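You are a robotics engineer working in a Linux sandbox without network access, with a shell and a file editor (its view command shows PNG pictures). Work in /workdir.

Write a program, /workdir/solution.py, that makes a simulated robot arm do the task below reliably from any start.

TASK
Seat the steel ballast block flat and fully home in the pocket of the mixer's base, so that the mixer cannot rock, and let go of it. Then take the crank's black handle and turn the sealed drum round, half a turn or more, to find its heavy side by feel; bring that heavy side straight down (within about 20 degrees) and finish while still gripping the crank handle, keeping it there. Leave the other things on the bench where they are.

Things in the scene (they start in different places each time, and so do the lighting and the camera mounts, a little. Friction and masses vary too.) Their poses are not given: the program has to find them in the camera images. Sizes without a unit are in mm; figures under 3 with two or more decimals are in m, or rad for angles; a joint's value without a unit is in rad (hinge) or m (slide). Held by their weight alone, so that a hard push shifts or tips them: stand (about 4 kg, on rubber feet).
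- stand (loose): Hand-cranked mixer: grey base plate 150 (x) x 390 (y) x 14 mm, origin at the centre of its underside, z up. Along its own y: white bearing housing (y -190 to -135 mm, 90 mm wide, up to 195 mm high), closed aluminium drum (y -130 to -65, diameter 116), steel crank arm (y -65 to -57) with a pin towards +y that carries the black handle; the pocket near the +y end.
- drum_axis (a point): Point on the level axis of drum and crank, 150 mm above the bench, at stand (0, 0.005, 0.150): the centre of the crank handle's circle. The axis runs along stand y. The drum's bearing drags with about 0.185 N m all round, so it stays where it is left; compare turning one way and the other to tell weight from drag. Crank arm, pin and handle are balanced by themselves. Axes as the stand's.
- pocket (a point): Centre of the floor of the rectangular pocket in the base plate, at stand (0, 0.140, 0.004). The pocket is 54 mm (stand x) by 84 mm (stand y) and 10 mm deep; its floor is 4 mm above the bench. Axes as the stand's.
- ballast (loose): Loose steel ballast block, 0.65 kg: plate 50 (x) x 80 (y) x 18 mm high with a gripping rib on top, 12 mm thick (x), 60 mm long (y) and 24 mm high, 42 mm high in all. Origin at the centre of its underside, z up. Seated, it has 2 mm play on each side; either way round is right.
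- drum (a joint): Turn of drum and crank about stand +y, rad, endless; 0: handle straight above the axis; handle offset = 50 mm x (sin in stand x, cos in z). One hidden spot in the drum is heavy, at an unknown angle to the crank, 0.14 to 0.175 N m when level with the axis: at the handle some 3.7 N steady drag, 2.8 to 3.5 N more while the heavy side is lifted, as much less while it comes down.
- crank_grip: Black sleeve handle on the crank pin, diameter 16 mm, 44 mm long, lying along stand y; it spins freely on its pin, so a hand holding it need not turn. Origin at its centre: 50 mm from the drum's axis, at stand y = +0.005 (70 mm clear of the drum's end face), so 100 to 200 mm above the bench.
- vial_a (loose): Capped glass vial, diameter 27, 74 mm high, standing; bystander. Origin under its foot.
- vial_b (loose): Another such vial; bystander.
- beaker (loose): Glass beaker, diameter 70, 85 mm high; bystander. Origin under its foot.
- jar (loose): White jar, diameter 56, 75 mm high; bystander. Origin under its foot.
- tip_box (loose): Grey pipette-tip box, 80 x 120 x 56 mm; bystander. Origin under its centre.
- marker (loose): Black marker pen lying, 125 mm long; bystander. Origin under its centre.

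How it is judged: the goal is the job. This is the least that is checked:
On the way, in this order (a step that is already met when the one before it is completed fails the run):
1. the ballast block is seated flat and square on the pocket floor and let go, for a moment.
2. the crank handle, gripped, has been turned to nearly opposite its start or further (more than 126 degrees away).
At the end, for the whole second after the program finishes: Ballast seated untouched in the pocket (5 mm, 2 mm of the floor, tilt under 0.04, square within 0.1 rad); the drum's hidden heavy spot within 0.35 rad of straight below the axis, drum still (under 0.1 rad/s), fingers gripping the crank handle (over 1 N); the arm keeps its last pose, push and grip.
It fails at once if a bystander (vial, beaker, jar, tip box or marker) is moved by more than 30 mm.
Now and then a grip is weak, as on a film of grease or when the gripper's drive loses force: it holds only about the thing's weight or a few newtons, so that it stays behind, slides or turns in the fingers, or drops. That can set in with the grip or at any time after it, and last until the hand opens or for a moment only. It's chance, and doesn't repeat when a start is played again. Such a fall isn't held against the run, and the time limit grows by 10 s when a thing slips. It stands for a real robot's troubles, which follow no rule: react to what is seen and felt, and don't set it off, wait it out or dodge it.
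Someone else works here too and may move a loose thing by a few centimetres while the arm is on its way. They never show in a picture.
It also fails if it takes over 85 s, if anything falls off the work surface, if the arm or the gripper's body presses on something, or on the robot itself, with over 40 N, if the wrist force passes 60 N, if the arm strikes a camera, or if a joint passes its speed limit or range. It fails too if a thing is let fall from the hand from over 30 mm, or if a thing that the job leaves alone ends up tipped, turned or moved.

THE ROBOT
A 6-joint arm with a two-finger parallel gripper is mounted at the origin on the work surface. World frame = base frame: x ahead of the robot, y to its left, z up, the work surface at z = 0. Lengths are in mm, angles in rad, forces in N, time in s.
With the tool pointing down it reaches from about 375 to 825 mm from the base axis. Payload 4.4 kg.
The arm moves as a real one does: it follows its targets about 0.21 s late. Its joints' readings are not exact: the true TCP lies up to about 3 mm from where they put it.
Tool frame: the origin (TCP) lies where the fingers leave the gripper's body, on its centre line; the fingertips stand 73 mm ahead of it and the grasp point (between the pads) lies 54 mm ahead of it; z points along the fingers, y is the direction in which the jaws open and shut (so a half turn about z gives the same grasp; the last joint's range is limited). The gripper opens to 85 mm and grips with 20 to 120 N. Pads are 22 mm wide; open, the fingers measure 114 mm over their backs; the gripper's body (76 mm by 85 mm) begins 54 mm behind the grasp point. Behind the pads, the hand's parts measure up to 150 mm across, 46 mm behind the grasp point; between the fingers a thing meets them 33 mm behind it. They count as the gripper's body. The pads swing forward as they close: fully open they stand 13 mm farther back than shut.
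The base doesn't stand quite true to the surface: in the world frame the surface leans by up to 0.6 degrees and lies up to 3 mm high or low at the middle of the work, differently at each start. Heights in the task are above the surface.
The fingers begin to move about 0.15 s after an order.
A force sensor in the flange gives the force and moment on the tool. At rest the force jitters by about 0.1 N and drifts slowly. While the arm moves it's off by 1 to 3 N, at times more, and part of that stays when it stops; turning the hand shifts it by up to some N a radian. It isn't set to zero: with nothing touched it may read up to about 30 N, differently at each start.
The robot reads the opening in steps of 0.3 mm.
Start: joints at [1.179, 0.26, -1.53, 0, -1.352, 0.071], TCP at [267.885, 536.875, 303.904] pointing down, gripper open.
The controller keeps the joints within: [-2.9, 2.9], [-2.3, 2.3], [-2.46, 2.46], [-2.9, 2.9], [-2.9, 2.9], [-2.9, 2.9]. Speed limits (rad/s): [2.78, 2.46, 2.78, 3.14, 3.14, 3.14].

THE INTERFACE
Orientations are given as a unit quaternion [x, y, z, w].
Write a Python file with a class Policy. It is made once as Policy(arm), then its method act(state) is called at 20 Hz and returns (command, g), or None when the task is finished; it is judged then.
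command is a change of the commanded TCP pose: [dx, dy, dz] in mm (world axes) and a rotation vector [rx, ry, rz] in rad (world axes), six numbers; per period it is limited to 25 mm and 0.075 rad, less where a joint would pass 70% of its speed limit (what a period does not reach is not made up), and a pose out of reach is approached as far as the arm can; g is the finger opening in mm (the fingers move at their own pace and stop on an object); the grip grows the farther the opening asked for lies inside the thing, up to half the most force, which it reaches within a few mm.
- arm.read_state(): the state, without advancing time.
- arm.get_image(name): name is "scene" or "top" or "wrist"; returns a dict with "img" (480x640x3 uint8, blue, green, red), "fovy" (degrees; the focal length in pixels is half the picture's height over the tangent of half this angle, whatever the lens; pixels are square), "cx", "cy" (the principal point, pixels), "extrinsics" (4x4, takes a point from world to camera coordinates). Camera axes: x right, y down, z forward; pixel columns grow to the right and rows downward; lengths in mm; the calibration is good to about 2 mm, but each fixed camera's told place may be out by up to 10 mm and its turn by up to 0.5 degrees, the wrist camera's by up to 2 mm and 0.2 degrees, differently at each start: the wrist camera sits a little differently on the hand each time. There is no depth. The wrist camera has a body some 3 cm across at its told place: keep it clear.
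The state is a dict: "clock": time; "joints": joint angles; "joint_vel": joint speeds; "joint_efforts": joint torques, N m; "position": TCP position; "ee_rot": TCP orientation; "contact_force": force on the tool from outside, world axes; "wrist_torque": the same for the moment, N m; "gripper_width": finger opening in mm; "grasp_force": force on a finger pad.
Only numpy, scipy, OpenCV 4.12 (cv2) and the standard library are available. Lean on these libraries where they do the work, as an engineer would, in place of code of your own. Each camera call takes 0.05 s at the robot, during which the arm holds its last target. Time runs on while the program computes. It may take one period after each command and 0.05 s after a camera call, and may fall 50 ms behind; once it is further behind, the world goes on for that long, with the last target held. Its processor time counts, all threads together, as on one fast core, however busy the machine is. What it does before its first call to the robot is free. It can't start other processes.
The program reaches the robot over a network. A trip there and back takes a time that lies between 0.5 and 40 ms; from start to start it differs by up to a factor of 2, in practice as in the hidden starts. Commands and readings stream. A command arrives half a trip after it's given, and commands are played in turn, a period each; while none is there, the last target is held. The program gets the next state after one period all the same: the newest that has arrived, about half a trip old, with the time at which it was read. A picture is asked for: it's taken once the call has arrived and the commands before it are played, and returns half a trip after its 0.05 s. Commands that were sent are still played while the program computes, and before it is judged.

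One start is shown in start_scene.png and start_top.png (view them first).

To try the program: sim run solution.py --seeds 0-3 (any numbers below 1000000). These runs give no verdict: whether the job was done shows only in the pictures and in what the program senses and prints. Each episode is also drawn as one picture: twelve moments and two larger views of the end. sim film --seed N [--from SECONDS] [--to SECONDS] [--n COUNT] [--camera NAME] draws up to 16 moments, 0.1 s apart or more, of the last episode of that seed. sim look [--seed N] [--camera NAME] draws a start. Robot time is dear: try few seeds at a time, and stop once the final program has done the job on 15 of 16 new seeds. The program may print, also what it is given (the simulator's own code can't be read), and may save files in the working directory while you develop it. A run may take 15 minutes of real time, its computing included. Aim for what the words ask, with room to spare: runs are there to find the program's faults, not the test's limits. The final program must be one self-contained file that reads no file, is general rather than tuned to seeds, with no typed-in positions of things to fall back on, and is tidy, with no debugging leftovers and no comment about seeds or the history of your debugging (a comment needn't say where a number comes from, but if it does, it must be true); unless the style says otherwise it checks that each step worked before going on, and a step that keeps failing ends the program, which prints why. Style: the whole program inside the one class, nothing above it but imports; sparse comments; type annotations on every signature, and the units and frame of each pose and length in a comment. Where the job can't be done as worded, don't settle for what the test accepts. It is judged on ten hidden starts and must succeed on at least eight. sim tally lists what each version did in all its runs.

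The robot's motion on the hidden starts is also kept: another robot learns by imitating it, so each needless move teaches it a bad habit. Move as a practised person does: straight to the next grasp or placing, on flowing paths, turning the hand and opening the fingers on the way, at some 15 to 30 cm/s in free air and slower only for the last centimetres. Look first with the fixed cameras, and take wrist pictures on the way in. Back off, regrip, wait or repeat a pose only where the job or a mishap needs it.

View /workdir/start_scene.png

View /workdir/start_top.png

```bash
cd /workdir; ls -la; sim --help; for c in run film look tally; do sim $c --help; done; nproc; python3 -V
```

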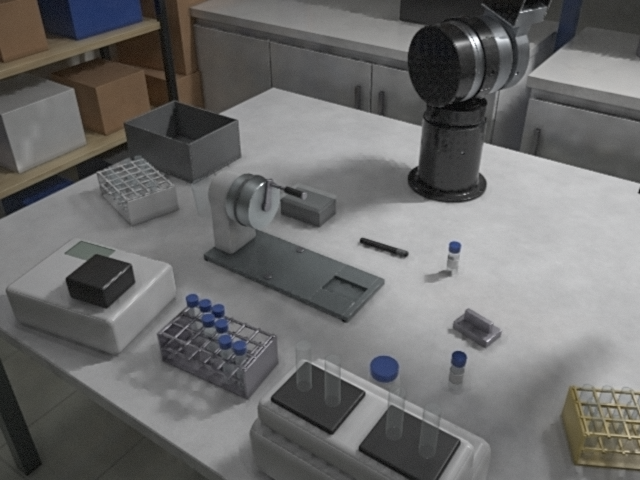

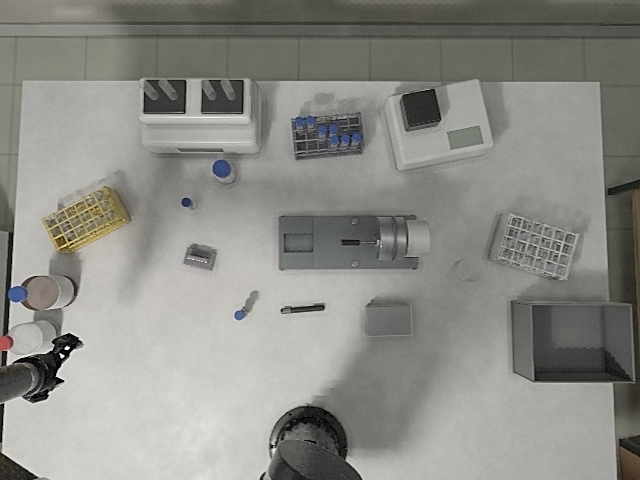

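```text
total 812
drwxr-xr-x  3 agent agent   4096 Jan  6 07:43 .
drwxr-xr-x 23 root  root    4096 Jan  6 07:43 ..
drwxr-xr-x  2 agent agent   4096 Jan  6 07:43 pics
-rw-r--r--  1 agent agent 407592 Jan  1  1970 start_scene.png
-rw-r--r--  1 agent agent 406642 Jan  1  1970 start_top.png
usage: sim [-h] {run,look,film,tally} ...

positional arguments:
  {run,look,film,tally}

options:
  -h, --help            show this help message and exit
usage: sim run [-h] [--seeds SEEDS] [--film] program

positional arguments:
  program

options:
  -h, --help     show this help message and exit
  --seeds SEEDS
  --film
usage: sim film [-h] [--seed SEED] [--from START] [--to STOP] [--n N]
                [--camera CAMERA]

options:
  -h, --help       show this help message and exit
  --seed SEED
  --from START
  --to STOP
  --n N
  --camera CAMERA
usage: sim look [-h] [--seed SEED] [--camera CAMERA]

options:
  -h, --help       show this help message and exit
  --seed SEED
  --camera CAMERA
usage: sim tally [-h] [program]

positional arguments:
  program

options:
  -h, --help  show this help message and exit
4
Python 3.13.15
```

```bash
cd /workdir; mkdir -p data dev; cat > dev/grab.py <<'E'
import numpy as np, pickle, time, os
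class Policy:
    def __init__(self, arm):
        self.arm=arm
    def act(self, s):
        d={'state':s}
        for n in ('top','scene','wrist'):
            d[n]=self.arm.get_image(n)
        k=len([f for f in os.listdir('/workdir/data') if f.startswith('g')])
        pickle.dump(d,open(f'/workdir/data/g{k}.pkl','wb'))
        print(k,s)
        for n in ('top','scene','wrist'):
            print(n,{a:b for a,b in d[n].items() if a!='img'})
        return None
E
sim run dev/grab.py --seeds 0-0; sim look --seed 1; ls pics data
```

```text
seed 0: ran (1.53 s)
  peaks (forces smoothed over 0.04 s; joint_speed as a share of its limit): {'wrist_N': 0.03, 'joint_speed': 0.0}
  printed:
    0 {'clock': 0.0, 'joints': array([ 1.17917702e+00,  2.60496107e-01, -1.53040283e+00,  8.58234970e-05,
           -1.35169966e+00,  7.12394663e-02]), 'joint_vel': array([ 2.95235937e-04, -2.75222160e-04, -5.35293296e-04, -7.75013572e-05,
           -1.20677041e-03, -8.84977637e-05]), 'joint_efforts': array([-4.00836722e-02, -5.67345549e+01,  4.66328080e+01, -1.31490281e+00,
           -1.30145513e-02,  2.80364019e-03]), 'position': array([267.7885899 , 536.67050999, 303.34975829]), 'ee_rot': array([ 8.50421888e-01,  5.26101091e-01, -4.32352166e-04,  2.60389714e-04]), 'contact_force': array([  4.02153155,   7.30426692, -12.20752817]), 'wrist_torque': array([ 0.16881876, -0.22538195, -0.07851223]), 'grasp_force': 0.0, 'gripper_width': 85.44900000000001}
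    top {'fovy': 55.56025449291517, 'cx': 317.0601568836732, 'cy': 239.3722835884745, 'extrinsics': array([[-1.01940879e-02, -9.99940972e-01, -3.75940902e-03,
            -3.91487943e+01],
           [-9.96818506e-01,  1.04593249e-02, -7.90156266e-02,
             5.69268528e+02],
           [ 7.90502834e-02,  2.94195624e-03, -9.96866289e-01,
             1.23615433e+03],
           [ 0.00000000e+00,  0.00000000e+00,  0.00000000e+00,
             1.00000000e+00]])}
    scene {'fovy': 41.561607628297004, 'cx': 324.1070692895681, 'cy': 229.23701014762386, 'extrinsics': array([[-5.73452546e-01,  8.19081525e-01,  1.60509591e-02,
             3.30348891e+02],
           [ 4.56362517e-01,  3.35655404e-01, -8.24056250e-01,
            -1.26972348e+02],
           [-6.80356841e-01, -4.65232098e-01, -5.66280552e-01,
             1.76228880e+03],
           [ 0.00000000e+00,  0.00000000e+00,  0.00000000e+00,
             1.00000000e+00]])}
    wrist {'fovy': 54.81140052924582, 'cx': 329.8972931694023, 'cy': 249.36731740776554, 'extrinsics': array([[ 8.94847515e-01, -4.46371854e-01, -3.05950460e-04,
            -2.07466759e+01],
           [-4.21257036e-01, -8.44725780e-01,  3.30122500e-01,
             5.22865287e+02],
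           [-1.47615837e-01, -2.95280415e-01, -9.43938049e-01,
             5.79661424e+02],
           [ 0.00000000e+00,  0.00000000e+00,  0.00000000e+00,
             1.00000000e+00]])}
1 run
picture: /workdir/pics/look_1.png
data:
g0.pkl

pics:
look_1.png
```

```bash
cd /workdir; sed -i '/print(/d;/for n in .*:$/{x;s/^/x/;/xx/{x;d};x}' dev/grab.py; cat dev/grab.py; sim run dev/grab.py --seeds 1-11 | tail -5; ls data pics; cat > dev/m.py <<'E'
import pickle,cv2,numpy as np
D=[pickle.load(open(f'data/g{k}.pkl','rb')) for k in range(12)]
for n in ('top','scene'):
    for j in range(2):
        cv2.imwrite(f'pics/m_{n}{j}.png',np.vstack([np.hstack([D[j*6+r*3+c][n]['img'] for c in range(3)]) for r in range(2)]))
cv2.imwrite('pics/w.png',D[0]['wrist']['img'])
for d in D:
    for n in ('top','scene','wrist'):
        E=d[n]['extrinsics'];print(n,np.round(-E[:3,:3].T@E[:3,3]),round(d[n]['fovy'],1),end=' ')
    print(np.round(d['state']['position']))
E
python3 dev/m.py
```

```text
import numpy as np, pickle, time, os
class Policy:
    def __init__(self, arm):
        self.arm=arm
    def act(self, s):
        d={'state':s}
        for n in ('top','scene','wrist'):
            d[n]=self.arm.get_image(n)
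        k=len([f for f in os.listdir('/workdir/data') if f.startswith('g')])
        pickle.dump(d,open(f'/workdir/data/g{k}.pkl','wb'))
        return None
seed 10: ran (1.56 s)
  peaks (forces smoothed over 0.04 s; joint_speed as a share of its limit): {'wrist_N': 0.03, 'joint_speed': 0.0}
seed 11: ran (1.52 s)
  peaks (forces smoothed over 0.04 s; joint_speed as a share of its limit): {'wrist_N': 0.11, 'joint_speed': 0.0}
11 run
data:
g0.pkl
g1.pkl
g10.pkl
g11.pkl
g2.pkl
g3.pkl
g4.pkl
g5.pkl
g6.pkl
g7.pkl
g8.pkl
g9.pkl

pics:
look_1.png
top [ 469.  -49. 1277.] 55.6 scene [1446.  592.  888.] 41.6 wrist [324. 604. 375.] 54.8 [268. 537. 303.]
top [ 457.  -29. 1293.] 55.6 scene [1458.  577.  832.] 41.6 wrist [324. 604. 375.] 54.8 [268. 537. 303.]
top [ 461.  -35. 1299.] 55.6 scene [1456.  589.  874.] 41.6 wrist [324. 604. 375.] 54.8 [268. 537. 303.]
top [ 459.  -24. 1301.] 55.6 scene [1463.  600.  869.] 41.6 wrist [324. 604. 375.] 54.8 [268. 537. 303.]
top [ 456.  -41. 1298.] 55.6 scene [1467.  617.  865.] 41.6 wrist [324. 604. 375.] 54.8 [268. 537. 303.]
top [ 459.  -30. 1282.] 55.6 scene [1455.  580.  870.] 41.6 wrist [324. 604. 375.] 54.8 [268. 537. 303.]
top [ 493.  -46. 1291.] 55.6 scene [1455.  593.  871.] 41.6 wrist [324. 604. 375.] 54.8 [268. 537. 303.]
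top [ 436.  -51. 1278.] 55.6 scene [1435.  576.  851.] 41.6 wrist [324. 604. 375.] 54.8 [268. 537. 303.]
top [ 485.  -23. 1292.] 55.6 scene [1485.  599.  836.] 41.6 wrist [324. 604. 375.] 54.8 [268. 537. 303.]
top [ 470.  -25. 1299.] 55.6 scene [1457.  609.  844.] 41.6 wrist [324. 604. 375.] 54.8 [268. 537. 303.]
top [ 448.  -35. 1302.] 55.6 scene [1437.  617.  863.] 41.6 wrist [324. 604. 375.] 54.8 [268. 537. 303.]
top [ 495.  -48. 1305.] 55.6 scene [1455.  602.  863.] 41.6 wrist [324. 604. 375.] 54.8 [268. 537. 303.]
```

View /workdir/pics/m_top0.png

View /workdir/pics/m_top1.png

View /workdir/pics/m_scene0.png

View /workdir/pics/m_scene1.png

View /workdir/pics/w.png

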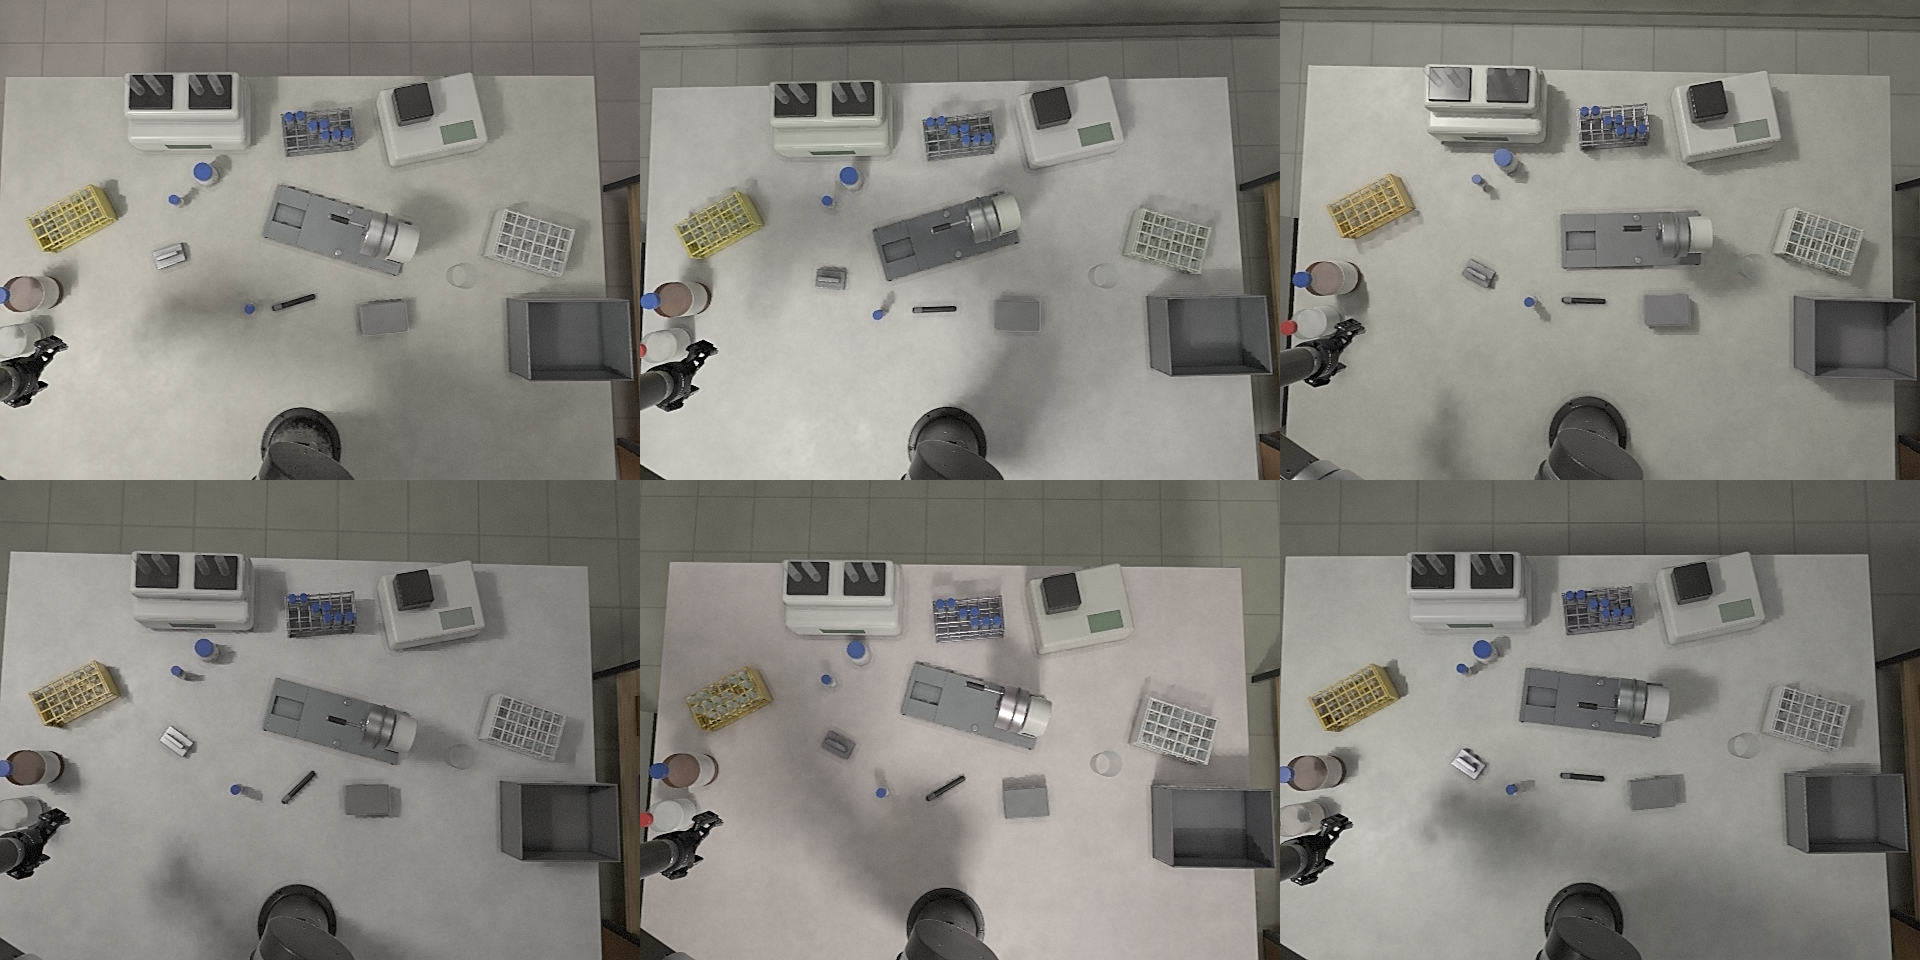

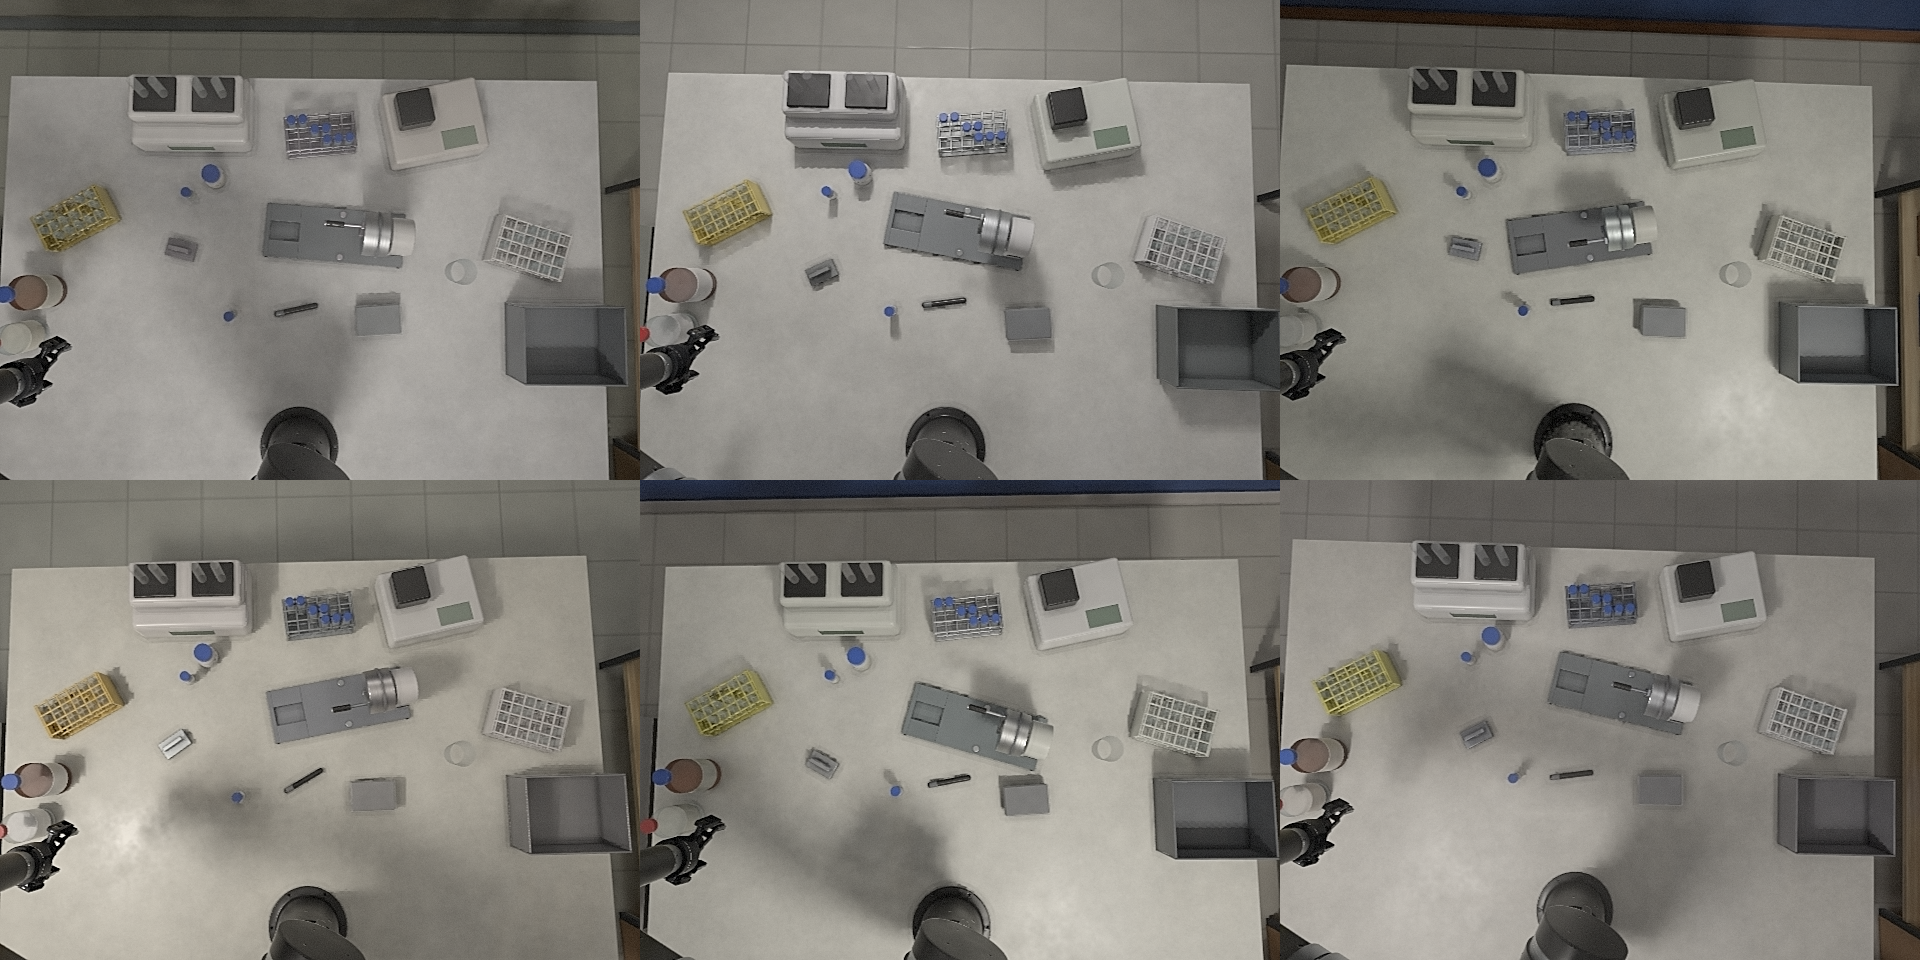

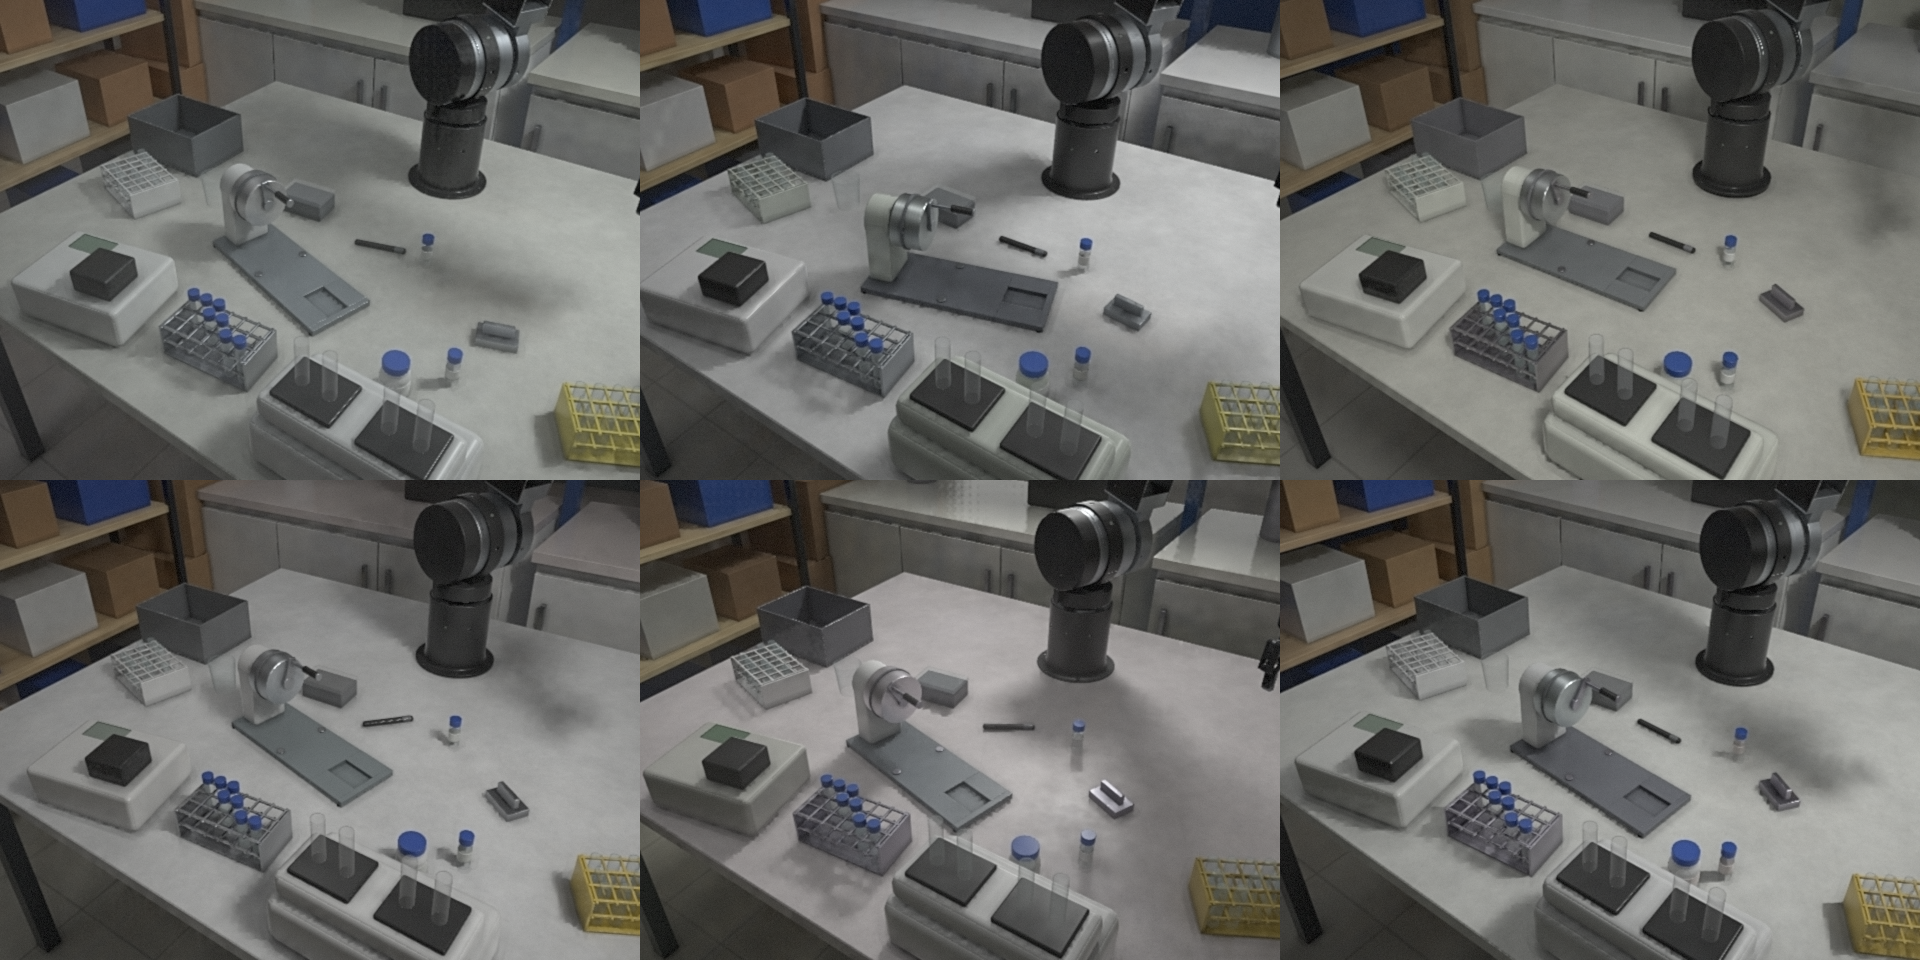

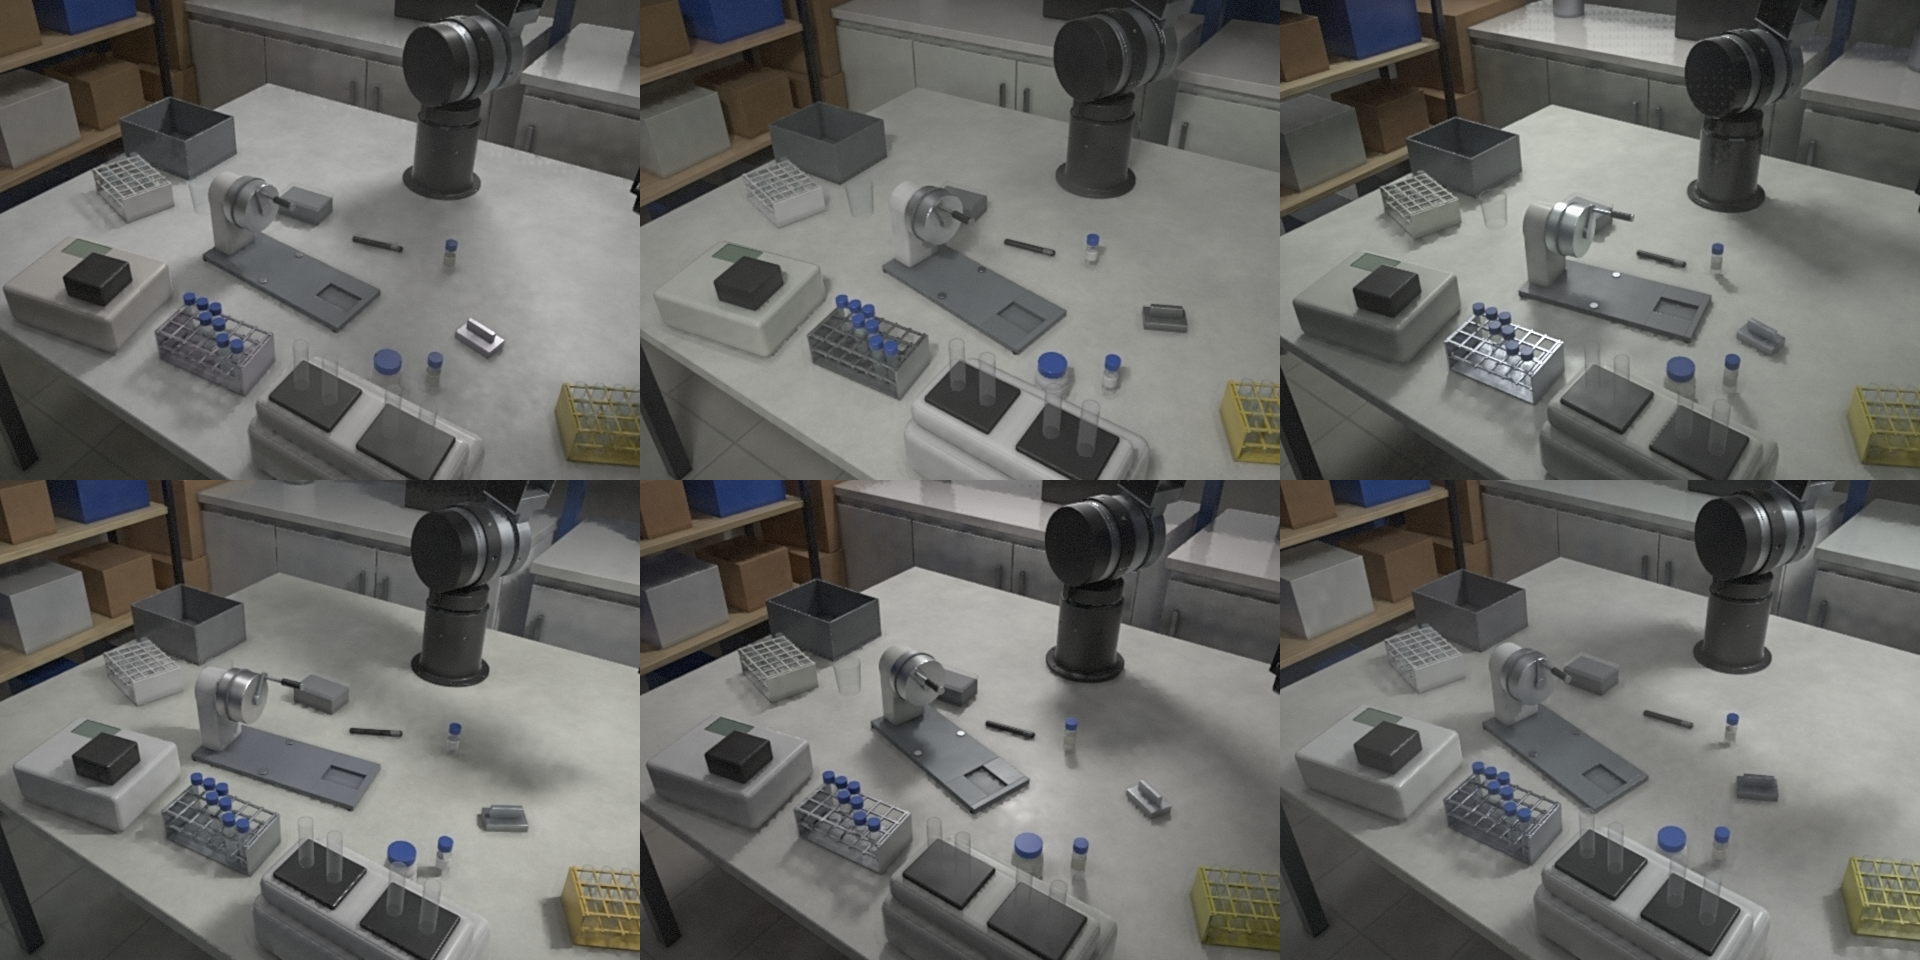

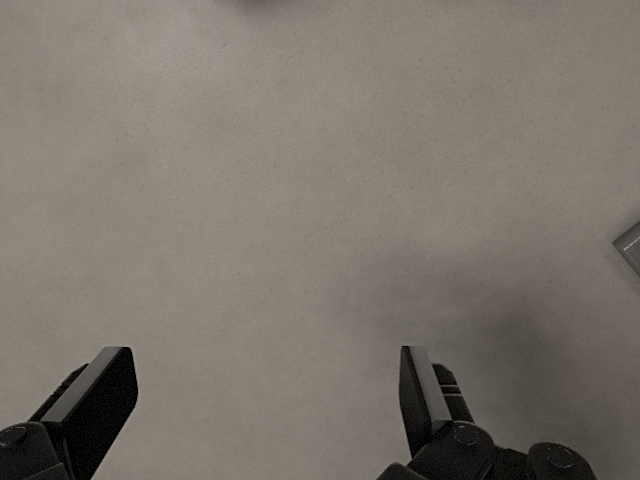

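```bash
cd /workdir; cat > dev/m2.py <<'E'
import pickle,cv2,numpy as np
D=[pickle.load(open(f'data/g{k}.pkl','rb')) for k in range(12)]
def rect(c,z,x1,y1,w,h,s):
    f=240/np.tan(np.radians(c['fovy'])/2);K=np.array([[f,0,c['cx']],[0,f,c['cy']],[0,0,1]])
    P=K@c['extrinsics'][:3]
    A=np.array([[0,-s,x1],[-s,0,y1],[0,0,z],[0,0,1]])
    return cv2.warpPerspective(c['img'],P@A,(w,h),flags=cv2.INTER_CUBIC|cv2.WARP_INVERSE_MAP)
cv2.imwrite('pics/r.png',np.vstack([np.hstack([rect(D[r*3+c]['top'],14,740,420,640,360,1.15) for c in range(3)]) for r in range(4)]))
E
python3 dev/m2.py
```

View /workdir/pics/r.png

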